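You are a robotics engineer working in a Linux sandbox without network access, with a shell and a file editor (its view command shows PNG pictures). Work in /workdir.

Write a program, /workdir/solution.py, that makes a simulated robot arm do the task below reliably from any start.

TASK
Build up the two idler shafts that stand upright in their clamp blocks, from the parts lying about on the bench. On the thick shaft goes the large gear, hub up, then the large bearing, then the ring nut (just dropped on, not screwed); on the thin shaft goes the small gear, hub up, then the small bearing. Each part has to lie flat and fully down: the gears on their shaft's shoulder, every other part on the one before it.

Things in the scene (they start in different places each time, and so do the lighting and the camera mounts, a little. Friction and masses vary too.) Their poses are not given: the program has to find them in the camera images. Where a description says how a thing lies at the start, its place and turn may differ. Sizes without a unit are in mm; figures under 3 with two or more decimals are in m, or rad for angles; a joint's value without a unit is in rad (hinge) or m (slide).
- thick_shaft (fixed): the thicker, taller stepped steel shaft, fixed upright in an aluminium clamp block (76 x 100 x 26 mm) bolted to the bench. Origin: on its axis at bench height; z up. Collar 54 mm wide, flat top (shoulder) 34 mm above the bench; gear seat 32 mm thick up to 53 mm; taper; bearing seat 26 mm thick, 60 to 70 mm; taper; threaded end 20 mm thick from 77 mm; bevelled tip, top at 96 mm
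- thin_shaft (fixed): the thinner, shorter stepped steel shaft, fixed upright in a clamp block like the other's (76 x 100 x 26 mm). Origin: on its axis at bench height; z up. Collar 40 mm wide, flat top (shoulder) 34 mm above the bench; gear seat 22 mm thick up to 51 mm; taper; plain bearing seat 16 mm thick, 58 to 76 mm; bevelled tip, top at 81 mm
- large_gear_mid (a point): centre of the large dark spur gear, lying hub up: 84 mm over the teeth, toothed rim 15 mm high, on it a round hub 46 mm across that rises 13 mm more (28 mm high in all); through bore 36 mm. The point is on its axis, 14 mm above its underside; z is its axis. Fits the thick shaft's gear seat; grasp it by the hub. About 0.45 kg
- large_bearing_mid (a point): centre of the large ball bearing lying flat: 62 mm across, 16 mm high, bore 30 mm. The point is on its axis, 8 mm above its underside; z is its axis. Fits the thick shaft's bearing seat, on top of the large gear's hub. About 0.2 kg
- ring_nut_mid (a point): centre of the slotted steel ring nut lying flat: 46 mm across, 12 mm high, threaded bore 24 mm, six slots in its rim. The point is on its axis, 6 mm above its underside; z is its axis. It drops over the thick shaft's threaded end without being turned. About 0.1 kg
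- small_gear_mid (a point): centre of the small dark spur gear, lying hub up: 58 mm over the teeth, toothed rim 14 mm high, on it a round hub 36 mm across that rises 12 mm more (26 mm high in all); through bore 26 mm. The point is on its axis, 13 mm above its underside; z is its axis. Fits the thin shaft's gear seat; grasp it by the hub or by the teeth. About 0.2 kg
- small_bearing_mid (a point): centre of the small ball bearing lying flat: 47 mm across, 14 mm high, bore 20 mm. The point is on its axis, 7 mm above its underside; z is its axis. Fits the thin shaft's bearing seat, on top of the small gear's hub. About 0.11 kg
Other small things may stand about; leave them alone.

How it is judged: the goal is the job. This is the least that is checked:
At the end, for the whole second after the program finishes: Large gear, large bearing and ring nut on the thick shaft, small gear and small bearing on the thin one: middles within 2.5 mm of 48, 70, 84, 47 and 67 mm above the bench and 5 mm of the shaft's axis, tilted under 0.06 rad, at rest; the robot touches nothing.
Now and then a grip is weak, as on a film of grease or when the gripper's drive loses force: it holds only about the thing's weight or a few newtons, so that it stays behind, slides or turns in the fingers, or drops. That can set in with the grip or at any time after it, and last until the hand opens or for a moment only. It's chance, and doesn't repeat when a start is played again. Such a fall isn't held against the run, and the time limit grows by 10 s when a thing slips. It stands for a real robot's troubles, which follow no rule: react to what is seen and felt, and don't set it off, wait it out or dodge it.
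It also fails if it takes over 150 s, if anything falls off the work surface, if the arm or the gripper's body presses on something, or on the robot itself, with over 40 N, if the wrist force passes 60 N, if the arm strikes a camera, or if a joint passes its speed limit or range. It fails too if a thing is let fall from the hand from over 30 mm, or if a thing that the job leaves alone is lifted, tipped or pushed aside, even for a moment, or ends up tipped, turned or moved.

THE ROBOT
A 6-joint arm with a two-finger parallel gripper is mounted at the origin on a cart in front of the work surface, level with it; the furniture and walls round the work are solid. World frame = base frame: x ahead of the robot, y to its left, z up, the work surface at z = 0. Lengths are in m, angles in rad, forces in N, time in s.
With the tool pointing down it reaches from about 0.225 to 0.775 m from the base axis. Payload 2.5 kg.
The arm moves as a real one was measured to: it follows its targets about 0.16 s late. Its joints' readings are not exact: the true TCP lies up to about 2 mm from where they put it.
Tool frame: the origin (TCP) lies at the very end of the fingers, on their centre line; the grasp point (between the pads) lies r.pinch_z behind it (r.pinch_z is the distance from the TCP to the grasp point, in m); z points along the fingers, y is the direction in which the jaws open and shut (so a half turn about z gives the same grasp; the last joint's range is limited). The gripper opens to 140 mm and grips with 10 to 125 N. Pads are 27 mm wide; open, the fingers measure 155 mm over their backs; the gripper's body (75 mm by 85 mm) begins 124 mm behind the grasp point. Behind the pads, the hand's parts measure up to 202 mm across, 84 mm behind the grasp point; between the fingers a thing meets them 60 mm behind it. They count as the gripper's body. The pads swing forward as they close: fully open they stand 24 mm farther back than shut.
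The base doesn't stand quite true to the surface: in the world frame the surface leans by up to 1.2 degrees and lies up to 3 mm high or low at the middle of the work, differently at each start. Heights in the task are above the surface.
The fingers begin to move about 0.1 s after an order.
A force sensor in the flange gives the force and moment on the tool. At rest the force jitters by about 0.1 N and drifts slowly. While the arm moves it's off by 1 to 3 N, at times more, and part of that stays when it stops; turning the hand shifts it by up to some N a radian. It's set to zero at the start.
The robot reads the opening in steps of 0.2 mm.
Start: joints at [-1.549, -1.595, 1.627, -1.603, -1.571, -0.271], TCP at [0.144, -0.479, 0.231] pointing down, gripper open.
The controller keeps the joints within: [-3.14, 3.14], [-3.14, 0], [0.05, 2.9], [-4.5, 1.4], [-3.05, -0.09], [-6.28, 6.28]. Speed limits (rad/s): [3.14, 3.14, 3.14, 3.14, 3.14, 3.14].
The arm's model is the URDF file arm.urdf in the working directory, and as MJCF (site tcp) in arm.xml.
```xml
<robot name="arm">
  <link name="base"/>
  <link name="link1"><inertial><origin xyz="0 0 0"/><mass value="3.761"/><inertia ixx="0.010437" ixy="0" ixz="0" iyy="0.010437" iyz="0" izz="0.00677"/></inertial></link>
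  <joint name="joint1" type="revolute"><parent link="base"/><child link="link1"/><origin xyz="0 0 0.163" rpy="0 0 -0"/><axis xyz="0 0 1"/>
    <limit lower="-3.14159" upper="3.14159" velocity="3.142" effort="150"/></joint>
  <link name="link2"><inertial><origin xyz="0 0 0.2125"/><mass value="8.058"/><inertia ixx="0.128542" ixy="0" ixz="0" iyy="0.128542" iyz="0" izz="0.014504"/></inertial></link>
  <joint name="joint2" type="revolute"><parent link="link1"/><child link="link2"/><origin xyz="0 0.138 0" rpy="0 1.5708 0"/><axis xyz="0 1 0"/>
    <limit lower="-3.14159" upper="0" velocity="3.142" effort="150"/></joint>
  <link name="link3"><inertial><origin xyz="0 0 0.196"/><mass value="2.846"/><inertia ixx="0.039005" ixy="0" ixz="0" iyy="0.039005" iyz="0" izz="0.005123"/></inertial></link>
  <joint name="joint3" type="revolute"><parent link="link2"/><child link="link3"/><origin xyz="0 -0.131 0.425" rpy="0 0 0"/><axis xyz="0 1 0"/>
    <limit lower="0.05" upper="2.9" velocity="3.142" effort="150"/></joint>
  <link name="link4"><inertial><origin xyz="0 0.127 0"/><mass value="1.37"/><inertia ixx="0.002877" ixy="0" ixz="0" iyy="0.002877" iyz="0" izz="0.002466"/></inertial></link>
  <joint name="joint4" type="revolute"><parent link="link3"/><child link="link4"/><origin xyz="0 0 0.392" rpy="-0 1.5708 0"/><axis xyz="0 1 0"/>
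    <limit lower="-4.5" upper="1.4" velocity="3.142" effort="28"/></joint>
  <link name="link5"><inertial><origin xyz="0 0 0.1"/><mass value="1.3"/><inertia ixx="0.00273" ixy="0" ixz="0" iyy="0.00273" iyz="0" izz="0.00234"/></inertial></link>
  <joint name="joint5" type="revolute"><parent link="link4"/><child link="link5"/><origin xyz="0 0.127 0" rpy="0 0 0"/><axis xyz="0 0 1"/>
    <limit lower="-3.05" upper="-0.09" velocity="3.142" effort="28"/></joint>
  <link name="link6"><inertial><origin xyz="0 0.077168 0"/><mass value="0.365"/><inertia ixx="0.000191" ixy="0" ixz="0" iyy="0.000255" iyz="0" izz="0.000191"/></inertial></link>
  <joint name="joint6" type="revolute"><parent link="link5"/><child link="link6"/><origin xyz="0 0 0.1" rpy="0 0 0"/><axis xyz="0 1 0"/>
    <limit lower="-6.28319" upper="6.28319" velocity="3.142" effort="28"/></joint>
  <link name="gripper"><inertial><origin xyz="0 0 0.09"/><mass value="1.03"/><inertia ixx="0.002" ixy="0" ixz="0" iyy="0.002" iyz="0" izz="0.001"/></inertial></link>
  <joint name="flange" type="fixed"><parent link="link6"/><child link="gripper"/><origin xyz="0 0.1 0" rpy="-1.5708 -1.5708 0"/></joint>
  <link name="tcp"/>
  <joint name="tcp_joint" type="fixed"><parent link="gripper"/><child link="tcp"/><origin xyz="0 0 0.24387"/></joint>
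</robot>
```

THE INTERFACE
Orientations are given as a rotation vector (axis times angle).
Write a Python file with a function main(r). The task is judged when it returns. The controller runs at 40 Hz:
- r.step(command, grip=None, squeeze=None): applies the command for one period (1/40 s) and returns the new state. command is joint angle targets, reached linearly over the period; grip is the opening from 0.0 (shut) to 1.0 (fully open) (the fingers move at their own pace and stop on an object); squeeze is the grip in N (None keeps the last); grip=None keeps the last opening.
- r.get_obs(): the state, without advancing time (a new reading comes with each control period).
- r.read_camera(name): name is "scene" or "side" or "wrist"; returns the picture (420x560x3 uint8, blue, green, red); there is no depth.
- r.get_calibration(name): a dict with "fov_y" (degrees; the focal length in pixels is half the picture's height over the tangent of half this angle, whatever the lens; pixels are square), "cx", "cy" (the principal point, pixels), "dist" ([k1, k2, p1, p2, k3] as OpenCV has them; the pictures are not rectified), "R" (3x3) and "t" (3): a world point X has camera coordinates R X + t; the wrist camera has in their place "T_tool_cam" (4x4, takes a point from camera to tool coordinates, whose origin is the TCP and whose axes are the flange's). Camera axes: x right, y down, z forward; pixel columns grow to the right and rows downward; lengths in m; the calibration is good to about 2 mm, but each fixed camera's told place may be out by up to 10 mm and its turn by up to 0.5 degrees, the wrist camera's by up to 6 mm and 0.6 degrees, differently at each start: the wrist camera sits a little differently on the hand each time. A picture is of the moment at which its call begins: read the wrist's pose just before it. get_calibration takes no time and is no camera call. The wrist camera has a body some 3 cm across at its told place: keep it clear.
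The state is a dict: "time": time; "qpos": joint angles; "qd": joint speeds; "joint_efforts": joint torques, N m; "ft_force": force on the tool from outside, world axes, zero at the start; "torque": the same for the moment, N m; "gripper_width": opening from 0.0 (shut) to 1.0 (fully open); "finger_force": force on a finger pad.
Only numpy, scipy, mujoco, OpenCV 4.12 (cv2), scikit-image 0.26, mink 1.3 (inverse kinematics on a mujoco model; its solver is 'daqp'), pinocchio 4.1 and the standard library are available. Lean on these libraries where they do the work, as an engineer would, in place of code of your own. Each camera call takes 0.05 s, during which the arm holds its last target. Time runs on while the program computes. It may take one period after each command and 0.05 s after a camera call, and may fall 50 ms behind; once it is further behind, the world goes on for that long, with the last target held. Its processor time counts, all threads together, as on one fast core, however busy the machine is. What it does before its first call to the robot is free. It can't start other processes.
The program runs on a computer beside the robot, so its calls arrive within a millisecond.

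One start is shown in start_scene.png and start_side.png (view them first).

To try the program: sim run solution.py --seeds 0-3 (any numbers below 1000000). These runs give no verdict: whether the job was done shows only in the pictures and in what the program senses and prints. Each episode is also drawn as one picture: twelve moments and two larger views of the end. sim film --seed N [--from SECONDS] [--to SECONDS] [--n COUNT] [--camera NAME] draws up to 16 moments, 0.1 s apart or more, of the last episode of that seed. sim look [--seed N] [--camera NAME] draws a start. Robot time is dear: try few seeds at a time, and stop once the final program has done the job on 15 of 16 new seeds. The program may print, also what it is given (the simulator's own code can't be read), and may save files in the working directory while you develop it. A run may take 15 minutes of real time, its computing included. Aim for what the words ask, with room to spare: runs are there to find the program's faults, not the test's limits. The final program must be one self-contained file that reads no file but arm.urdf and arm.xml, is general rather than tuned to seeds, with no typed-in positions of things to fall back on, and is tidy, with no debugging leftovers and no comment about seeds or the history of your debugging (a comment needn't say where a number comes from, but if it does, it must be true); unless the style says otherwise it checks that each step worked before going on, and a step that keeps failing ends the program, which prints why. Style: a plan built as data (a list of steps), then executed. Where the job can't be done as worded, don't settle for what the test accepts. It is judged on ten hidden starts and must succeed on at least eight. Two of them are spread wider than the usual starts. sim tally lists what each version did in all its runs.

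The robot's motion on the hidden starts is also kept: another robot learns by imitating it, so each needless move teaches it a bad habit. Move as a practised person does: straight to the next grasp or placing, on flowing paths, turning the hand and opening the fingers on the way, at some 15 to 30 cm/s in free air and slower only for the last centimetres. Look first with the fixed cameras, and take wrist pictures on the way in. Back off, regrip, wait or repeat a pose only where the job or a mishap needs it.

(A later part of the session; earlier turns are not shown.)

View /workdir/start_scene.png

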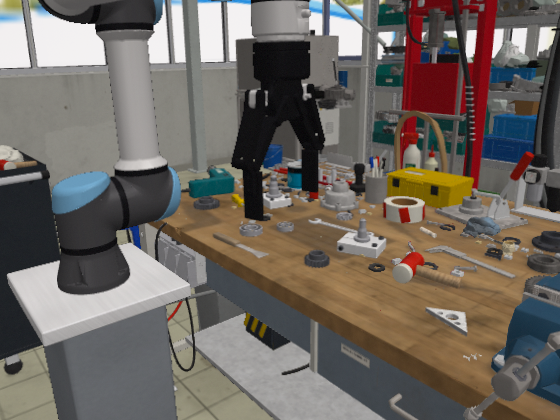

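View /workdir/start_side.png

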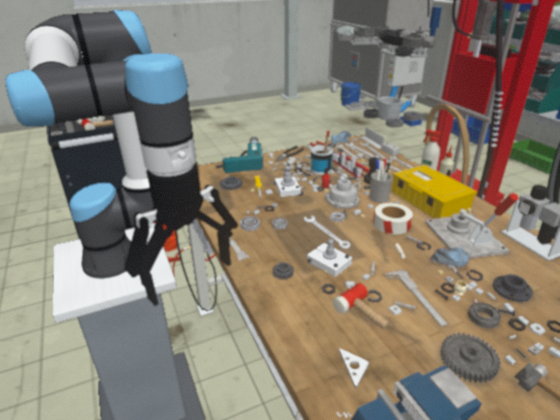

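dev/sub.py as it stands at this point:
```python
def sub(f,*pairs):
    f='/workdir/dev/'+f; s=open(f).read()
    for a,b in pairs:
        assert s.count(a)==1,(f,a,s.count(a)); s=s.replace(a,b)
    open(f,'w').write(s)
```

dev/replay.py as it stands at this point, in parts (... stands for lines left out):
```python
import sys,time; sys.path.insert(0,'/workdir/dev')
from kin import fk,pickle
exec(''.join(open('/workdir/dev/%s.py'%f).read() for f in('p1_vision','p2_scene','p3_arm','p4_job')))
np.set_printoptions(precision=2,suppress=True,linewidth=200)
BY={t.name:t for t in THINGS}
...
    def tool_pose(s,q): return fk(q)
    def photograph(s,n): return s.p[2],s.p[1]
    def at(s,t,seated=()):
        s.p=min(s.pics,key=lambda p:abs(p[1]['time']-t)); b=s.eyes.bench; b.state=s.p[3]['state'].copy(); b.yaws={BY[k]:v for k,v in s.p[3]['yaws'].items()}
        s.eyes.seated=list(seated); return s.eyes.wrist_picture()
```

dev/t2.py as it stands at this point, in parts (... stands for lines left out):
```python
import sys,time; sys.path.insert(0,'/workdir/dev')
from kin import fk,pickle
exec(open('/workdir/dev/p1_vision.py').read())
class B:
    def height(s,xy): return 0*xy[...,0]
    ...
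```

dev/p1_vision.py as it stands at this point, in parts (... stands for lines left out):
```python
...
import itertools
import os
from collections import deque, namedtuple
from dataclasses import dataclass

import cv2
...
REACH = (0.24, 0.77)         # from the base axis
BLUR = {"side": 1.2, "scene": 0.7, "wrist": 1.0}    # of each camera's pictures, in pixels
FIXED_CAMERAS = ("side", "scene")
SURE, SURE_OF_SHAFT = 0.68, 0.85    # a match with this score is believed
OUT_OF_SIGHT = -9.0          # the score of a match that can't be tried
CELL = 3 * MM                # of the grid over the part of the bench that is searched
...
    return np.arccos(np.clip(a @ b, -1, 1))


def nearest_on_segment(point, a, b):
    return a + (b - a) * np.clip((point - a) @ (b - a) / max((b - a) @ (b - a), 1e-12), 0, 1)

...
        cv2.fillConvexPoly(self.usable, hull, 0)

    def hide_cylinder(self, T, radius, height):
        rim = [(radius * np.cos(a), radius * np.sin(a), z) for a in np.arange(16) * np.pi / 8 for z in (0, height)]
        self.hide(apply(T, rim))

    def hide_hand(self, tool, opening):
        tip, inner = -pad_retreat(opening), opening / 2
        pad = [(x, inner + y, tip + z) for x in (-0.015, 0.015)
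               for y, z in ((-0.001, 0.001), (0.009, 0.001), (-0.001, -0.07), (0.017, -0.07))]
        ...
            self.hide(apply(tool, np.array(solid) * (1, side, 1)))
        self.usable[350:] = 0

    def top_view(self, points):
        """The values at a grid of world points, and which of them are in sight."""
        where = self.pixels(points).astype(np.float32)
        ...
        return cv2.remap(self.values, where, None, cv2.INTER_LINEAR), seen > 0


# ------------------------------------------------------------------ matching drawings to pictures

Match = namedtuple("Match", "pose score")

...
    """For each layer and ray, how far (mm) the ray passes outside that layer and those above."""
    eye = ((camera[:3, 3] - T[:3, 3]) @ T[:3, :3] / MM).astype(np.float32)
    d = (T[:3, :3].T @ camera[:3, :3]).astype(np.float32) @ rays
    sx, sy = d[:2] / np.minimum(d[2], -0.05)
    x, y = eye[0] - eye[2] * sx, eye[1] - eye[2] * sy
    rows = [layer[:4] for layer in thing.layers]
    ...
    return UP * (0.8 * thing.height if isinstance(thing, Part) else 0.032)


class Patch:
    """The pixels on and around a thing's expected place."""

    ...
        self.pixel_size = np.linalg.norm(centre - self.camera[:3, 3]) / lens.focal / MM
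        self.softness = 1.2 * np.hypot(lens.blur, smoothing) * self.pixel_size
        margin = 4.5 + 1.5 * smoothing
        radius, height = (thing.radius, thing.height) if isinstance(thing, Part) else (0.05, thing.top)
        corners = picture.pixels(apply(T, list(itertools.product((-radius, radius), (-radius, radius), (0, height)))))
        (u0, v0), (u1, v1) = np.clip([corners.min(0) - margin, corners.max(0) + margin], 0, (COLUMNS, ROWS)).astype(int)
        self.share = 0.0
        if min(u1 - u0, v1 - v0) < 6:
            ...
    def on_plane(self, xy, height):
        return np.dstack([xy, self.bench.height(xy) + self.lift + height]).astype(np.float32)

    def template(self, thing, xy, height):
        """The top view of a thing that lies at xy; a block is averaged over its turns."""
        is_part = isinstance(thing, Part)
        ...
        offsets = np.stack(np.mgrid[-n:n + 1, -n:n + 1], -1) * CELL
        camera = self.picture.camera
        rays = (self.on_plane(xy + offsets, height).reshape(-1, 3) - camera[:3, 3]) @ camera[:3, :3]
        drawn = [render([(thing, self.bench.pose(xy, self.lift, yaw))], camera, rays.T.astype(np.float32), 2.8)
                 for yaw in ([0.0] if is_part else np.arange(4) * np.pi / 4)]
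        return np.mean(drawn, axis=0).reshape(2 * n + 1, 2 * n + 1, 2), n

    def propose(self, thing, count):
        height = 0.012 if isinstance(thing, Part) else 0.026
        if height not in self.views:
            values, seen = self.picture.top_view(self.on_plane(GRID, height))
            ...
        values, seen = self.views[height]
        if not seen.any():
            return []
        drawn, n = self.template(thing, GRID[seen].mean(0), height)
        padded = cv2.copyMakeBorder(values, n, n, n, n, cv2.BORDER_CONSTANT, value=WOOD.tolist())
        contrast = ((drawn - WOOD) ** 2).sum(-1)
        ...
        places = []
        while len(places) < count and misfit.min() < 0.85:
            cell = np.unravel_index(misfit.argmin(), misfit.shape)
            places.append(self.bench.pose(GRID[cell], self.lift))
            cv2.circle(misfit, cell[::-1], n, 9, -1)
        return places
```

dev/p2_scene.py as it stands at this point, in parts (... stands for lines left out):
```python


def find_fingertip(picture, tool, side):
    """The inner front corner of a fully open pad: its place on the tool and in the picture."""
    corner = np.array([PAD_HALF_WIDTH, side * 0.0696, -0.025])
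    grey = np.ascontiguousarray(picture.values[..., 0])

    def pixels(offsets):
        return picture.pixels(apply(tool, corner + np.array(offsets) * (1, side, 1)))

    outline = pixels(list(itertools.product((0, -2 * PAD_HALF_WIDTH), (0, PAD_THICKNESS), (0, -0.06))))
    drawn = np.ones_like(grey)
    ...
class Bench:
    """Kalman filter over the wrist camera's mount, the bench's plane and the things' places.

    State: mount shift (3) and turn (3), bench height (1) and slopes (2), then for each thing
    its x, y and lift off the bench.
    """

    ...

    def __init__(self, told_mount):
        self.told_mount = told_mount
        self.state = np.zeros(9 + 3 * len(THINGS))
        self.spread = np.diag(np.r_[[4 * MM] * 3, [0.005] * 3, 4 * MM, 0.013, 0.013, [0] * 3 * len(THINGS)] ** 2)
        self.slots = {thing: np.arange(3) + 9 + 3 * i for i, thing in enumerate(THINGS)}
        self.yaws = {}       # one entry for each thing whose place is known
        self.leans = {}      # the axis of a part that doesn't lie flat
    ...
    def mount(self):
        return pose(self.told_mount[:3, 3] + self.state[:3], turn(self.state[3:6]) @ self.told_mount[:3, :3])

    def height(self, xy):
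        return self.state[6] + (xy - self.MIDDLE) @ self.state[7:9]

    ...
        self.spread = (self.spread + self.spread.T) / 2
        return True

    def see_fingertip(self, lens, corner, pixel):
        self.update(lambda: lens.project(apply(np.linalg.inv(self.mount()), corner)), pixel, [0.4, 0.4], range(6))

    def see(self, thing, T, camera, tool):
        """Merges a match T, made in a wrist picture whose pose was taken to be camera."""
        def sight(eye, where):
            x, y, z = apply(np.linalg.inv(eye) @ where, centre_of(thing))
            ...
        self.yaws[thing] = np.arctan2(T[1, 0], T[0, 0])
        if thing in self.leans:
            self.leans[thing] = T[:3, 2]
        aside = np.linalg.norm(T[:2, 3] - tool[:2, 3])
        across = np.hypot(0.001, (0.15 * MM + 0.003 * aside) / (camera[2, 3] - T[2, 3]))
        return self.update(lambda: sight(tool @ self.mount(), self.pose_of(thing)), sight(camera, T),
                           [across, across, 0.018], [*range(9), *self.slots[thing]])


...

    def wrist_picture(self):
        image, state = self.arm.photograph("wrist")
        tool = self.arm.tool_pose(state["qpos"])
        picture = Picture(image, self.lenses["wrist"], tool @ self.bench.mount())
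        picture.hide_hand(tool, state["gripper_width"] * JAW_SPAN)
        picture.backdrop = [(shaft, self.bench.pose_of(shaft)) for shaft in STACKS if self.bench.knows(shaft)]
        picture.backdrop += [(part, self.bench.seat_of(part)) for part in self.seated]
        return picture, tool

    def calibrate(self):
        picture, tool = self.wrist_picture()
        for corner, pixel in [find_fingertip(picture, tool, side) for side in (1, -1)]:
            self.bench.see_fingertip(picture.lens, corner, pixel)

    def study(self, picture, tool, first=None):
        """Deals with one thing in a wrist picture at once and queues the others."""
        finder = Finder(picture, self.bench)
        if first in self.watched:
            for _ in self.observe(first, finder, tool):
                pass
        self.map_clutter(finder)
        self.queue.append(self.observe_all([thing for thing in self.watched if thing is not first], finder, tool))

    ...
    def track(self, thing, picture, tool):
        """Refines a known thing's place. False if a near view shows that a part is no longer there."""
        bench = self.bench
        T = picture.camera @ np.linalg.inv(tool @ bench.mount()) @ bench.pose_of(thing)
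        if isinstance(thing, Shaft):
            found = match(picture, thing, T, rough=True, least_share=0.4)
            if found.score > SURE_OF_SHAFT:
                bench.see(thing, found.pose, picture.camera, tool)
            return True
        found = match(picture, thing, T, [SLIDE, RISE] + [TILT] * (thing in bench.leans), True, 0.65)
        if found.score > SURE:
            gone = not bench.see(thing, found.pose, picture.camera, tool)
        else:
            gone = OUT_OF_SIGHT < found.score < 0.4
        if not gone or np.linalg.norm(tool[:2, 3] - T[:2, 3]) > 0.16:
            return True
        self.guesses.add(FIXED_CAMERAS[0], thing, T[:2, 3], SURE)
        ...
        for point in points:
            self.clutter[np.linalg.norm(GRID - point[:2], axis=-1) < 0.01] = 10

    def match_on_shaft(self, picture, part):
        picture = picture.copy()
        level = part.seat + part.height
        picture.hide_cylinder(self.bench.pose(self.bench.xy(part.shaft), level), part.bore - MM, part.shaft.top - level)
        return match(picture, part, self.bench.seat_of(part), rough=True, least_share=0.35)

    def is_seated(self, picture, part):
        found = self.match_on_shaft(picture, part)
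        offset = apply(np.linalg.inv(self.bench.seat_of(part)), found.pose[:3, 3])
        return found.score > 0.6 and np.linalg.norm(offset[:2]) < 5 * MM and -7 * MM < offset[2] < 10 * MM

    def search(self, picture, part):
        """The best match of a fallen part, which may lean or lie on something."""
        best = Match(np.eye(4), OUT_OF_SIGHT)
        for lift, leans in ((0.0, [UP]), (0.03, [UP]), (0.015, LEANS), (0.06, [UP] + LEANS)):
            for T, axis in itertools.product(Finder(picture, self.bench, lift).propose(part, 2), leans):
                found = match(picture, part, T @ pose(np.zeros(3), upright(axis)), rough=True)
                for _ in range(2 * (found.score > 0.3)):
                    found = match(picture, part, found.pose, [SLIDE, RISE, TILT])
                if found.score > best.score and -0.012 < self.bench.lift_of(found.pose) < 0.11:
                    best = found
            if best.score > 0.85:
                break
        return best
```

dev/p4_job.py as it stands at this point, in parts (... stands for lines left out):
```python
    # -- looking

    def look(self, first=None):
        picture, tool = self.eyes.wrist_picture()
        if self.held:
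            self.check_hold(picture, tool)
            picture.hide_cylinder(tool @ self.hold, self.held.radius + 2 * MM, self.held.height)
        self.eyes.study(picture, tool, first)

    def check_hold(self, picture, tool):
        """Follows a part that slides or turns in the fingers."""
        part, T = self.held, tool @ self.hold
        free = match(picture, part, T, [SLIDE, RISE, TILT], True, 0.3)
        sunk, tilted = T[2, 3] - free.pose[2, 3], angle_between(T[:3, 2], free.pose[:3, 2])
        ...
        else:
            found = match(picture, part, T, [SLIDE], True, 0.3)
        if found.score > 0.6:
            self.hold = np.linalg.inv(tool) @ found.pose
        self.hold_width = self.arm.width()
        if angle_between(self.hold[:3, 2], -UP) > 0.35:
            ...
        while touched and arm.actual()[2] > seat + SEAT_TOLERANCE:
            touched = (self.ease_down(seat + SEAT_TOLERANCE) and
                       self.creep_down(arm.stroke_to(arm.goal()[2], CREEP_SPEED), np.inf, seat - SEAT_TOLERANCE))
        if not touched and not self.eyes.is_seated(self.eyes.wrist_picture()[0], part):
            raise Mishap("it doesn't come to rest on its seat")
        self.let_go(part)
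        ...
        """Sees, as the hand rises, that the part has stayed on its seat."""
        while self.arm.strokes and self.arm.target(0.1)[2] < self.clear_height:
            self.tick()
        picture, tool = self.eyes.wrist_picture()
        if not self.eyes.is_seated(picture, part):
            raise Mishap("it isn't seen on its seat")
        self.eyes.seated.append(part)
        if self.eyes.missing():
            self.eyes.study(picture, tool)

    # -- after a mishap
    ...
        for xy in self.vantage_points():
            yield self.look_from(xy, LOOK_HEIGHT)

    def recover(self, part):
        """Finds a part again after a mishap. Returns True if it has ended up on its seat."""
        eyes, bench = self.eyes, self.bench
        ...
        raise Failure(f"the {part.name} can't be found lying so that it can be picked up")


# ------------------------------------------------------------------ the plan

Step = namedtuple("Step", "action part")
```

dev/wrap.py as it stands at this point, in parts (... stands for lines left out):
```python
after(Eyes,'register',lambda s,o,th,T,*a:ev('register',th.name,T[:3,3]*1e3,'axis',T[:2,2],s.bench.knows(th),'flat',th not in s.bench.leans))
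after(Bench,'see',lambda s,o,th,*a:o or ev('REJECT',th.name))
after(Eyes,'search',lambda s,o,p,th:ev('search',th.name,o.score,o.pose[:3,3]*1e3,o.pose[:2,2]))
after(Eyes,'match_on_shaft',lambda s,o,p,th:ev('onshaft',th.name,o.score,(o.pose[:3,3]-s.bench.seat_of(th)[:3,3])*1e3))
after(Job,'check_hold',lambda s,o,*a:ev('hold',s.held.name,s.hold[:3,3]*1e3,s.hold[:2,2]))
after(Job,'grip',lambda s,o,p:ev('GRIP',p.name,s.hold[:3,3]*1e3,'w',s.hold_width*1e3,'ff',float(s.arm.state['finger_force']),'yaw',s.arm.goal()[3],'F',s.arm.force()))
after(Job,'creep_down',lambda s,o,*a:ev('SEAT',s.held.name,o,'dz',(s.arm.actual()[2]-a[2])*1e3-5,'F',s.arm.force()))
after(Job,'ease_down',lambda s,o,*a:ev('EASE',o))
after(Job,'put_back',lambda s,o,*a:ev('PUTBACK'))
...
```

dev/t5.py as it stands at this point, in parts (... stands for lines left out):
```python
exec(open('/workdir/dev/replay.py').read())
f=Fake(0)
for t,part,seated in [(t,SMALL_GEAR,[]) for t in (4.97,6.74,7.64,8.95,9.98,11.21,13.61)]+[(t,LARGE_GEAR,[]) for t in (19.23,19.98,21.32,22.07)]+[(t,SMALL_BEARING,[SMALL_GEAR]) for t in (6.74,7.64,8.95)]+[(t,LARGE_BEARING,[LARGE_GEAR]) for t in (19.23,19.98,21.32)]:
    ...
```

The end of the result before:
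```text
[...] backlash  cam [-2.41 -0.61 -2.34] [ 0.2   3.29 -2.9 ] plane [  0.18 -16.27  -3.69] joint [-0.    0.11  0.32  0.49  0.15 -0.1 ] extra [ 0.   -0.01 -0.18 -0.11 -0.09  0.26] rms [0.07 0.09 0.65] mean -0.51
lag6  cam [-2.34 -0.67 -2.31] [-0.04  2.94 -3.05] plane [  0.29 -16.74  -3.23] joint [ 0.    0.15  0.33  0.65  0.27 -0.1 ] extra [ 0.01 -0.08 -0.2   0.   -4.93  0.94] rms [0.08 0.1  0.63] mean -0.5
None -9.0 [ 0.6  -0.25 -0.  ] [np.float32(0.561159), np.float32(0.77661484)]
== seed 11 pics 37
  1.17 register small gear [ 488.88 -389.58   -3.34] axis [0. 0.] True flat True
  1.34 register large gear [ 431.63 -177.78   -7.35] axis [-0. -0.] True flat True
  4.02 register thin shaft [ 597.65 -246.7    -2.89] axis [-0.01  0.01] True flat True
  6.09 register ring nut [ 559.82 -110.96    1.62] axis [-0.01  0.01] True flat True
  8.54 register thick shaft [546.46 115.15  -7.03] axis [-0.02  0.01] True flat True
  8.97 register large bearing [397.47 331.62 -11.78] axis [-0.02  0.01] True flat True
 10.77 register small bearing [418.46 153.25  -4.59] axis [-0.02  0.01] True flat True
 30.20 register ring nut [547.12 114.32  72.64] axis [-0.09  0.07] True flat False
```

```bash
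cd /workdir; export OMP_NUM_THREADS=1; python3 - <<'E'
import sys,re; sys.path.insert(0,'/workdir/dev')
from sub import sub
sub('p1_vision.py',
("from dataclasses import dataclass","from dataclasses import dataclass, replace"),
("""        radius, height = (thing.radius, thing.height) if isinstance(thing, Part) else (0.05, thing.top)
        corners = picture.pixels(apply(T, list(itertools.product((-radius, radius), (-radius, radius), (0, height)))))
""","""        corners = picture.pixels(apply(T, hull_of(thing)))
"""),
("""        rim = [(radius * np.cos(a), radius * np.sin(a), z) for a in np.arange(16) * np.pi / 8 for z in (0, height)]
        self.hide(apply(T, rim))""","""        self.hide(apply(T, cylinder(radius, height)))"""),
("def nearest_on_segment","""def cylinder(radius, height):
    return np.array([(radius * np.cos(a), radius * np.sin(a), z) for a in np.arange(16) * np.pi / 8 for z in (0, height)])


def nearest_on_segment"""),
("class Patch:",'''def hull_of(thing):
    if isinstance(thing, Part):
        return cylinder(thing.radius, thing.height)
    x, y, z = np.array(BLOCK) * MM
    return np.vstack([list(itertools.product((-x, x), (-y, y), (0, z))), cylinder(0.01, thing.top)])


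class Patch:'''),
("sx, sy = d[:2] / np.minimum(d[2], -0.05)","sx, sy = d[:2] / np.copysign(np.maximum(np.abs(d[2]), 2e-3), d[2])"),
("LEANS = [","ON_EDGE = np.eye(6)[[0, 2, 4]]      # how a ring that stands on its edge, y up, can be shifted and turned\nLEANS = ["),
('''    def template(self, thing, xy, height):''','''    def template(self, thing, xy, height, stance):'''),
("self.bench.pose(xy, self.lift, yaw))]","self.bench.pose(xy, self.lift, yaw) @ stance)]"),
('''    def propose(self, thing, count):
        height = 0.012 if isinstance(thing, Part) else 0.026''','''    def propose(self, thing, count, stance=np.eye(4)):
        """Up to count poses; stance is the thing's pose relative to its place on the bench."""
        height = (0.012 if isinstance(thing, Part) else 0.026) + stance[2, 3]'''),
("GRID[seen].mean(0), height)","GRID[seen].mean(0), height, stance)"),
("places.append(self.bench.pose(GRID[cell], self.lift))","places.append(self.bench.pose(GRID[cell], self.lift) @ stance)"),
('''    def hide_hand(self, tool, opening):
''','''    def hide_hand(self, tool, opening):
'''))
s=open('/workdir/dev/p1_vision.py').read()
i=s.index('    def hide_hand'); j=s.index('    def top_view'); hand=s[i:j]; s=s[:i]+s[j:]
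hand=hand.replace("def hide_hand(self, tool, opening)","def hide_hand(self, opening)").replace("apply(tool,","apply(self.tool,")
s=s.replace("# ------------------------------------------------------------------ matching",'''class WristPicture(Picture):
    """read is the tool's pose by the joints' readings, and drift its change per second."""

    def __init__(self, image, lens, read, drift, opening, bench):
        self.read, self.drift = read, drift
        self.tool = bench.tool_in(self)
        super().__init__(image, lens, self.tool @ bench.mount())
        self.hide_hand(opening)

'''+hand+'''
# ------------------------------------------------------------------ matching''')
open('/workdir/dev/p1_vision.py','w').write(s)

sub('p2_scene.py',
("def find_fingertip(picture, tool, side):","def find_fingertip(picture, side):"),
("picture.pixels(apply(tool, corner","picture.pixels(apply(picture.tool, corner"),
("""    State: mount shift (3) and turn (3), bench height (1) and slopes (2), then for each thing
    its x, y and lift off the bench.""","""    State: mount shift (3) and turn (3), bench height (1) and slopes (2), the time by which
    pictures lag the joints' readings (1), then for each thing its x, y and lift off the bench."""),
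("""        self.state = np.zeros(9 + 3 * len(THINGS))
        self.spread = np.diag(np.r_[[4 * MM] * 3, [0.005] * 3, 4 * MM, 0.013, 0.013, [0] * 3 * len(THINGS)] ** 2)
        self.slots = {thing: np.arange(3) + 9 + 3 * i""","""        self.state = np.zeros(10 + 3 * len(THINGS))
        self.spread = np.diag(np.r_[[4 * MM] * 3, [0.006] * 3, 4 * MM, 0.013, 0.013, 0.008, [0] * 3 * len(THINGS)] ** 2)
        self.slots = {thing: np.arange(3) + 10 + 3 * i"""),
("    def height(self, xy):","""    def tool_in(self, picture):
        return picture.read - self.state[9] * picture.drift

    def height(self, xy):"""),
("""    def see_fingertip(self, lens, corner, pixel):
        self.update(lambda: lens.project(apply(np.linalg.inv(self.mount()), corner)), pixel, [0.4, 0.4], range(6))

    def see(self, thing, T, camera, tool):
        \"\"\"Merges a match T, made in a wrist picture whose pose was taken to be camera.\"\"\"""","""    def see_fingertips(self, lens, corners, pixels):
        def summary(places):
            return np.r_[places[:, 0], places[:, 1].mean()]

        self.update(lambda: summary(lens.project(apply(np.linalg.inv(self.mount()), corners))),
                    summary(np.array(pixels)), [0.3, 0.3, 0.3], range(6))

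    def see(self, thing, T, picture):
        \"\"\"Merges a match T that was made in a wrist picture.\"\"\""""),
("""        aside = np.linalg.norm(T[:2, 3] - tool[:2, 3])
        across = np.hypot(0.001, (0.15 * MM + 0.003 * aside) / (camera[2, 3] - T[2, 3]))
        return self.update(lambda: sight(tool @ self.mount(), self.pose_of(thing)), sight(camera, T),
                           [across, across, 0.018], [*range(9), *self.slots[thing]])""","""        aside = np.linalg.norm(T[:2, 3] - picture.tool[:2, 3])
        across = np.hypot(0.0008, (0.1 * MM + 0.002 * aside) / (picture.camera[2, 3] - T[2, 3]))
        return self.update(lambda: sight(self.tool_in(picture) @ self.mount(), self.pose_of(thing)),
                           sight(picture.camera, T), [across, across, 0.018], [*range(10), *self.slots[thing]])"""),
("""        tool = self.arm.tool_pose(state["qpos"])
        picture = Picture(image, self.lenses["wrist"], tool @ self.bench.mount())
        picture.hide_hand(tool, state["gripper_width"] * JAW_SPAN)
""","""        read, soon = (self.arm.tool_pose(state["qpos"] + time * state["qd"]) for time in (0.0, 0.001))
        picture = WristPicture(image, self.lenses["wrist"], read, (soon - read) / 0.001,
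                               state["gripper_width"] * JAW_SPAN, self.bench)
"""),
("        return picture, tool\n","        return picture\n"),
("""        picture, tool = self.wrist_picture()
        for corner, pixel in [find_fingertip(picture, tool, side) for side in (1, -1)]:
            self.bench.see_fingertip(picture.lens, corner, pixel)""","""        picture = self.wrist_picture()
        self.bench.see_fingertips(picture.lens, *zip(*(find_fingertip(picture, side) for side in (1, -1))))"""),
("np.linalg.inv(tool @ bench.mount())","np.linalg.inv(bench.tool_in(picture) @ bench.mount())"),
("np.linalg.norm(tool[:2, 3] - T[:2, 3]) > 0.16","np.linalg.norm(picture.tool[:2, 3] - T[:2, 3]) > 0.16"),
)
s=open('/workdir/dev/p2_scene.py').read()
s=s.replace("picture.camera, tool)","picture)").replace("picture, tool","picture").replace("finder, tool","finder")
i=s.index('    def match_on_shaft(')
s=s[:i]+'''    def match_on_shaft(self, picture, part):
        """Matches a part that is thought to be on its seat; also returns whether it is fully down."""
        picture, seat = picture.copy(), self.bench.seat_of(part)
        picture.hide_cylinder(seat @ pose(UP * part.height), part.bore - MM, part.shaft.top - part.seat - part.height)
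        down = match(picture, part, seat, [SLIDE], least_share=0.35)
        free = match(picture, part, down.pose, [SLIDE, RISE, TILT], least_share=0.35)
        centred = np.linalg.norm(down.pose[:2, 3] - seat[:2, 3]) < 5 * MM
        return free, centred and down.score > max(0.62, free.score - 0.06)

    def is_seated(self, picture, part):
        return self.match_on_shaft(picture, part)[1]

    def search(self, picture, part):
        """The best match of a fallen part, which may lean or lie on something."""
        best = Match(np.eye(4), OUT_OF_SIGHT)
        for lift, leans in ((0.0, [UP]), (0.03, [UP]), (0.015, LEANS), (0.065, [UP] + LEANS)):
            for T, axis in itertools.product(Finder(picture, self.bench, lift).propose(part, 2), leans):
                found = match(picture, part, T @ pose(np.zeros(3), upright(axis)), rough=True)
                for _ in range(2 * (found.score > 0.3)):
                    found = match(picture, part, found.pose, [SLIDE, RISE, TILT])
                if found.score > best.score and -0.012 < self.bench.lift_of(found.pose) < 0.11:
                    best = found
            if best.score > 0.85:
                break
        return best

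    def search_on_edge(self, picture, part):
        """The best match of a fallen ring that stands on its edge where the bench was bare before."""
        best = Match(np.eye(4), OUT_OF_SIGHT)
        ring = replace(part, layers=(face(part.height / MM, part.bore / MM, DARK),
                                     face(part.height / MM, part.radius / MM, STEEL_SIDE),
                                     wall(0, part.height / MM, part.radius / MM, 1.4)))
        finder = Finder(picture, self.bench)
        for yaw in np.arange(12) * np.pi / 6:
            stance = pose(UP * part.radius, turn(UP * yaw) @ turn([np.pi / 2, 0, 0])) @ pose(-UP * part.height / 2)
            for T in finder.propose(ring, 2, stance):
                found = Match(T, 1.0)
                for _ in range(2):
                    found = match(picture, ring, found.pose, [ON_EDGE], least_share=0.8)
                under = np.linalg.norm(GRID - found.pose[:2, 3], axis=-1) < 0.012
                if found.score > best.score and under.any() and self.clutter[under].mean() < 0.3:
                    best = found
        return best
'''
open('/workdir/dev/p2_scene.py','w').write(s)

sub('p4_job.py',
("""        picture, tool = self.eyes.wrist_picture()
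        if self.held:
            self.check_hold(picture, tool)
            picture.hide_cylinder(tool @""","""        picture = self.eyes.wrist_picture()
        if self.held:
            self.check_hold(picture)
            picture.hide_cylinder(picture.tool @"""),
("self.eyes.study(picture, tool, first)","self.eyes.study(picture, first)"),
("def check_hold(self, picture, tool)","def check_hold(self, picture)"),
("self.held, tool @ self.hold","self.held, picture.tool @ self.hold"),
("np.linalg.inv(tool) @ found.pose","np.linalg.inv(picture.tool) @ found.pose"),
("self.eyes.wrist_picture()[0]","self.eyes.wrist_picture()"),
("""        picture, tool = self.eyes.wrist_picture()
        if not self.eyes.is""","""        picture = self.eyes.wrist_picture()
        if not self.eyes.is"""),
("self.eyes.study(picture, tool)","self.eyes.study(picture)"))
s=open('/workdir/dev/p4_job.py').read()
i=s.index('    def recover('); j=s.index('# ------------------------------------------------------------------ the plan')
s=s[:i]+'''    def lay_down(self, part, T):
        """Takes a ring that stands on its edge by its faces, and leans it over to the freer side."""
        arm = self.arm
        centre = apply(T, UP * part.height / 2)

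        def clutter(side):
            return self.eyes.clutter[np.linalg.norm(GRID - (centre + 0.035 * side)[:2], axis=-1) < 0.035].sum()

        side = min((T[:3, 2], -T[:3, 2]), key=clutter)
        yaw = np.arctan(-side[0] / (side[1] + 1e-9))
        arm.opening = 0.0
        hand = np.r_[centre - side * (part.height / 2 + PAD_THICKNESS + 0.012) + UP * part.radius * 0.6, yaw, 0, 0]
        arm.climb_to(TRAVEL_HEIGHT)
        arm.steer_to(hand, TRAVEL_HEIGHT - 0.02)
        self.come_to_rest()
        if not self.creep_down(arm.stroke_to(hand[2], THREADING_SPEED * 1.5), hand[2] + 0.03, hand[2] + 2 * MM):
            arm.add(np.r_[side[:2] * (0.014 + 1.3 * part.height), np.zeros(4)], 1.0)
            while arm.strokes and np.linalg.norm(arm.force()) < 3 * TOUCH:
                self.tick()
            arm.halt()
        arm.climb_to(TRAVEL_HEIGHT)
        self.wait(0.5)
        arm.opening = part.grip + 2 * FINGER_ROOM
        self.come_to_rest()

    def seen_on_seat(self, picture, part):
        """Whether a part that slipped has dropped into place; a hint of that is checked from near by."""
        if not self.bench.knows(part.shaft):
            return False
        found, seated = self.eyes.match_on_shaft(picture, part)
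        above = np.r_[self.bench.xy(part.shaft), TRAVEL_HEIGHT]
        if np.linalg.norm(picture.tool[:3, 3] - above) < 0.07:
            return seated
        if seated and found.score > SURE:
            self.look_from(above[:2], TRAVEL_HEIGHT)
            return self.eyes.is_seated(self.eyes.wrist_picture(), part)
        return False

    def recover(self, part):
        """Finds a part again after a mishap. Returns True if it has ended up on its seat."""
        eyes = self.eyes
        eyes.queue.clear()
        self.stop_and_empty_hand(part)
        self.clear_height = -np.inf
        eyes.ignore(part)
        self.bench.forget(part)
        if part is STACKS[part.shaft][0]:
            eyes.watch(part.shaft)
        for _ in self.places_to_search_from(part):
            before = np.full(3, np.inf)
            for _ in range(10):
                picture = eyes.wrist_picture()
                if self.seen_on_seat(picture, part):
                    eyes.ignore(part.shaft)
                    eyes.seated.append(part)
                    return True
                found = eyes.search(picture, part)
                standing = found.score < SURE and not part.ledge
                if standing:
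                    found = eyes.search_on_edge(picture, part)
                if found.score < (SURE_ON_EDGE if standing else SURE):
                    break
                middle = apply(found.pose, UP * part.height / 2)
                at_rest, before = np.linalg.norm((middle - before)[:2]) < 2 * MM, middle
                if at_rest and standing:
                    self.lay_down(part, found.pose)
                elif at_rest:
                    eyes.take_up(part, found.pose, picture)
                    return False
                self.wait(0.1)
        raise Failure(f"the {part.name} can't be found lying so that it can be picked up")


'''+s[j:]
s=s.replace("Takes a ring that stands on its edge by its faces, and leans it over to the freer side.","Tips over a ring that stands on its edge, with the shut fingers, towards the freer side.")
open('/workdir/dev/p4_job.py','w').write(s)
sub('p1_vision.py',("SURE, SURE_OF_SHAFT = 0.68, 0.85 ","SURE, SURE_OF_SHAFT, SURE_ON_EDGE = 0.68, 0.85, 0.8 "))
sub('wrap.py',("ev('onshaft',th.name,o.score,(o.pose[:3,3]-s.bench.seat_of(th)[:3,3])*1e3))","ev('onshaft',th.name,o[1],o[0].score,(o[0].pose[:3,3]-s.bench.seat_of(th)[:3,3])*1e3))\nafter(Eyes,'search_on_edge',lambda s,o,p,th:ev('searchedge',th.name,o.score,o.pose[:3,3]*1e3,o.pose[:3,2]))"),
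("ev('SEAT',s.held.name,","ev('SEAT',s.held and s.held.name,"))
sub('replay.py',("b.state=s.p[3]['state'].copy();","b.state=s.p[3]['state'].copy(); b.state=b.state if len(b.state)==31 else np.insert(b.state,9,0);"))
E
cat > dev/t10.py <<'E'
exec(open('/workdir/dev/replay.py').read())
import re
_m=match; last=[]
def match(*a,**k):
    o=_m(*a,**k); last.append(o); return o
for seed in range(4,13):
    f=Fake(seed); seated=[]; prev=None
    for e in f.d['ev']:
        m=re.match(r' *([\d.]+) onshaft (\w+ \w+) (.*)',e)
        if not m or m[1]==prev: continue
        prev=m[1]; part=BY[m[2]]; st=STACKS[part.shaft]; k=st.index(part)
        P=f.at(float(m[1]),st[:k]); fr,ok=f.eyes.match_on_shaft(P,part); line='%d %s %-14s %s down %.2f free %.2f dz %.1f tilt %.2f'%(seed,m[1],part.name,ok,last[-2].score,fr.score,(fr.pose[2,3]-f.eyes.bench.seat_of(part)[2,3])*1e3,np.linalg.norm(fr.pose[:2,2]))
        if k+1<len(st): P=f.at(float(m[1]),st[:k+1]); fr,ok=f.eyes.match_on_shaft(P,st[k+1]); line+='  | next absent: %s %.2f'%(ok,last[-2].score)
        print(line,'   old',m[3][:5])
f=Fake(12)
for t in (7.0,14.47,15.9,16.69,18.18,20.91,22.57):
    P=f.at(t); t0=time.time(); m=f.eyes.search_on_edge(P,SMALL_BEARING); print(t,m.score,apply(m.pose,UP*.007)*1e3,m.pose[:3,2],time.time()-t0, [round(float(f.eyes.search_on_edge(P,p).score),2) for p in (RING_NUT,LARGE_BEARING)])
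E
python3 dev/t10.py
```

```text
4 8.41 large gear     True down 0.76 free 0.76 dz 2.0 tilt 0.02  | next absent: False 0.00    old 0.76 
4 13.38 large bearing  True down 0.84 free 0.87 dz 4.5 tilt 0.01  | next absent: False 0.00    old 0.87 
4 22.31 small gear     True down 0.83 free 0.83 dz 1.2 tilt 0.02  | next absent: False 0.00    old 0.83 
4 26.63 small bearing  True down 0.81 free 0.83 dz 5.9 tilt 0.01    old 0.83 
4 31.28 ring nut       True down 0.81 free 0.78 dz 5.0 tilt 0.01    old 0.77 
5 8.47 small gear     True down 0.83 free 0.83 dz 0.2 tilt 0.02  | next absent: False 0.00    old 0.83 
5 14.68 small bearing  True down 0.81 free 0.82 dz 5.6 tilt 0.02    old 0.83 
5 24.55 large gear     True down 0.75 free 0.75 dz 1.1 tilt 0.02  | next absent: False 0.00    old 0.74 
5 29.75 large bearing  True down 0.84 free 0.87 dz 4.2 tilt 0.02  | next absent: False 0.00    old 0.86 
5 34.12 ring nut       True down 0.80 free 0.75 dz 5.8 tilt 0.06    old 0.75 
6 8.03 large gear     True down 0.76 free 0.75 dz 1.8 tilt 0.02  | next absent: False 0.00    old 0.74 
6 14.40 small gear     True down 0.83 free 0.83 dz -0.1 tilt 0.03  | next absent: False 0.00    old 0.83 
6 19.60 large bearing  True down 0.89 free 0.91 dz 3.0 tilt 0.01  | next absent: False 0.00    old 0.91 
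6 24.95 small bearing  True down 0.86 free 0.87 dz 5.2 tilt 0.01    old 0.88 
6 30.77 ring nut       True down 0.85 free 0.85 dz 1.2 tilt 0.02    old 0.85 
7 6.99 large gear     True down 0.74 free 0.74 dz 3.1 tilt 0.02  | next absent: False 0.00    old 0.74 
7 11.54 large bearing  True down 0.81 free 0.85 dz 5.4 tilt 0.01  | next absent: False 0.00    old 0.85 
7 14.32 ring nut       False down 0.00 free 0.00 dz -1.5 tilt 0.30    old 0.0 [
7 14.47 ring nut       False down 0.00 free 0.00 dz -1.1 tilt 0.27    old 0.59 
7 18.42 ring nut       True down 0.81 free 0.77 dz 5.0 tilt 0.05    old 0.77 
7 23.22 small gear     True down 0.83 free 0.83 dz 0.0 tilt 0.02  | next absent: False 0.00    old 0.83 
7 27.74 small bearing  True down 0.80 free 0.82 dz 6.0 tilt 0.03    old 0.82 
8 8.18 large gear     True down 0.75 free 0.75 dz -1.0 tilt 0.00  | next absent: False 0.00    old 0.74 
8 13.08 large bearing  True down 0.91 free 0.91 dz 1.4 tilt 0.00  | next absent: False 0.00    old 0.91 
8 20.56 small gear     True down 0.83 free 0.83 dz 2.1 tilt 0.01  | next absent: False 0.00    old 0.83 
8 25.43 small bearing  True down 0.84 free 0.87 dz 5.4 tilt 0.02    old 0.87 
8 30.83 ring nut       True down 0.81 free 0.79 dz 3.7 tilt 0.04    old 0.79 
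9 7.72 small gear     True down 0.84 free 0.84 dz -0.0 tilt 0.02  | next absent: False 0.00    old 0.84 
9 15.32 large gear     True down 0.76 free 0.76 dz 0.6 tilt 0.02  | next absent: False 0.00    old 0.76 
9 20.15 small bearing  True down 0.82 free 0.85 dz 5.6 tilt 0.02    old 0.85 
9 26.23 large bearing  True down 0.88 free 0.90 dz 3.3 tilt 0.01  | next absent: False 0.00    old 0.9 [
9 31.10 ring nut       True down 0.83 free 0.84 dz 0.3 tilt 0.03    old 0.83 
10 4.79 small gear     False down 0.00 free 0.00 dz 0.8 tilt 0.18  | next absent: False 0.00    old 0.0 [
10 6.21 small gear     False down 0.00 free 0.00 dz 5.8 tilt 0.11  | next absent: False 0.12    old 0.0 [
10 6.36 small gear     False down 0.00 free 0.00 dz 5.1 tilt 0.11  | next absent: False 0.13    old 0.0 [
10 12.16 small gear     True down 0.86 free 0.85 dz -0.9 tilt 0.02  | next absent: False 0.00    old 0.85 
10 12.66 small gear     True down 0.85 free 0.84 dz -1.1 tilt 0.02  | next absent: False 0.00    old 0.84 
10 18.23 small bearing  True down 0.75 free 0.75 dz 3.5 tilt 0.01    old 0.75 
10 18.66 small bearing  True down 0.77 free 0.78 dz 2.8 tilt 0.01    old 0.78 
10 24.16 large gear     False down 0.00 free 0.00 dz -17.3 tilt 0.16  | next absent: False 0.00    old 0.0 [
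10 25.57 large gear     False down 0.00 free 0.00 dz -18.4 tilt 0.18  | next absent: False 0.03    old 0.0 [
10 25.72 large gear     False down 0.00 free 0.00 dz -19.0 tilt 0.23  | next absent: False 0.03    old 0.0 [
10 30.94 large gear     True down 0.76 free 0.76 dz 1.5 tilt 0.01  | next absent: False 0.00    old 0.76 
10 35.49 large bearing  True down 0.84 free 0.85 dz 2.8 tilt 0.02  | next absent: False 0.00    old 0.85 
10 39.22 ring nut       True down 0.83 free 0.83 dz 3.6 tilt 0.05    old 0.83 
11 5.29 small gear     True down 0.87 free 0.88 dz -1.7 tilt 0.07  | next absent: False 0.00    old 0.88 
11 10.42 large gear     True down 0.82 free 0.79 dz 2.9 tilt 0.05  | next absent: False 0.00    old 0.8 [
11 15.72 small bearing  True down 0.84 free 0.86 dz 2.9 tilt 0.04    old 0.86 
11 21.92 large bearing  True down 0.88 free 0.88 dz 3.3 tilt 0.01  | next absent: True 0.65    old 0.87 
11 26.47 ring nut       True down 0.76 free 0.70 dz 17.6 tilt 0.12    old 0.68 
11 26.98 ring nut       True down 0.77 free 0.70 dz 17.9 tilt 0.12    old 0.68 
11 28.55 ring nut       True down 0.77 free 0.73 dz 22.4 tilt 0.08    old 0.72 
11 29.75 ring nut       True down 0.78 free 0.72 dz 17.3 tilt 0.12    old 0.7 [
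11 30.20 ring nut       True down 0.77 free 0.71 dz 18.0 tilt 0.12    old 0.69 
11 33.56 ring nut       True down 0.74 free 0.72 dz 7.4 tilt 0.09    old 0.74 
12 4.95 large gear     True down 0.82 free 0.83 dz 1.1 tilt 0.01  | next absent: False 0.00    old 0.83 
12 10.53 small gear     True down 0.90 free 0.90 dz -2.9 tilt 0.01  | next absent: False 0.00    old 0.9 [
12 14.47 small bearing  False down 0.00 free 0.00 dz -2.4 tilt 0.03    old 0.0 [
12 15.90 small bearing  False down 0.00 free 0.00 dz 9.0 tilt 0.05    old 0.0 [
12 16.69 small bearing  False down 0.00 free 0.00 dz 4.6 tilt 0.03    old 0.0 [
12 18.18 small bearing  False down -9.00 free -9.00 dz 0.0 tilt 0.01    old -9.0 
12 20.91 small bearing  False down -9.00 free -9.00 dz 0.0 tilt 0.01    old -9.0 
12 22.57 small bearing  False down -9.00 free -9.00 dz 0.0 tilt 0.01    old -9.0 
7.0 0.19056234 [375.21 -27.95  23.25] [ 0.59 -0.81  0.  ] 0.1576859951019287 [0.23, 0.08]
14.47 0.17494875 [674.95   0.83  22.08] [-0.72 -0.69  0.  ] 0.12877488136291504 [0.19, 0.2]
15.9 0.82086766 [571.94  52.94  21.82] [ 0.92 -0.39  0.  ] 0.23464417457580566 [0.79, 0.6]
16.69 0.83707374 [572.18  52.92  21.82] [ 0.93 -0.37  0.  ] 0.23513245582580566 [0.8, 0.64]
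18.18 0.63491553 [366.23  44.95  21.98] [-0.99  0.17 -0.  ] 0.19574689865112305 [0.64, 0.44]
20.91 0.6140154 [363.03 -20.64  22.38] [-1.   -0.04  0.  ] 0.2202281951904297 [0.5, 0.39]
22.57 0.46738178 [ 564.51 -382.67   24.44] [ 1.    0.05 -0.  ] 0.26384830474853516 [0.43, 0.38]
```

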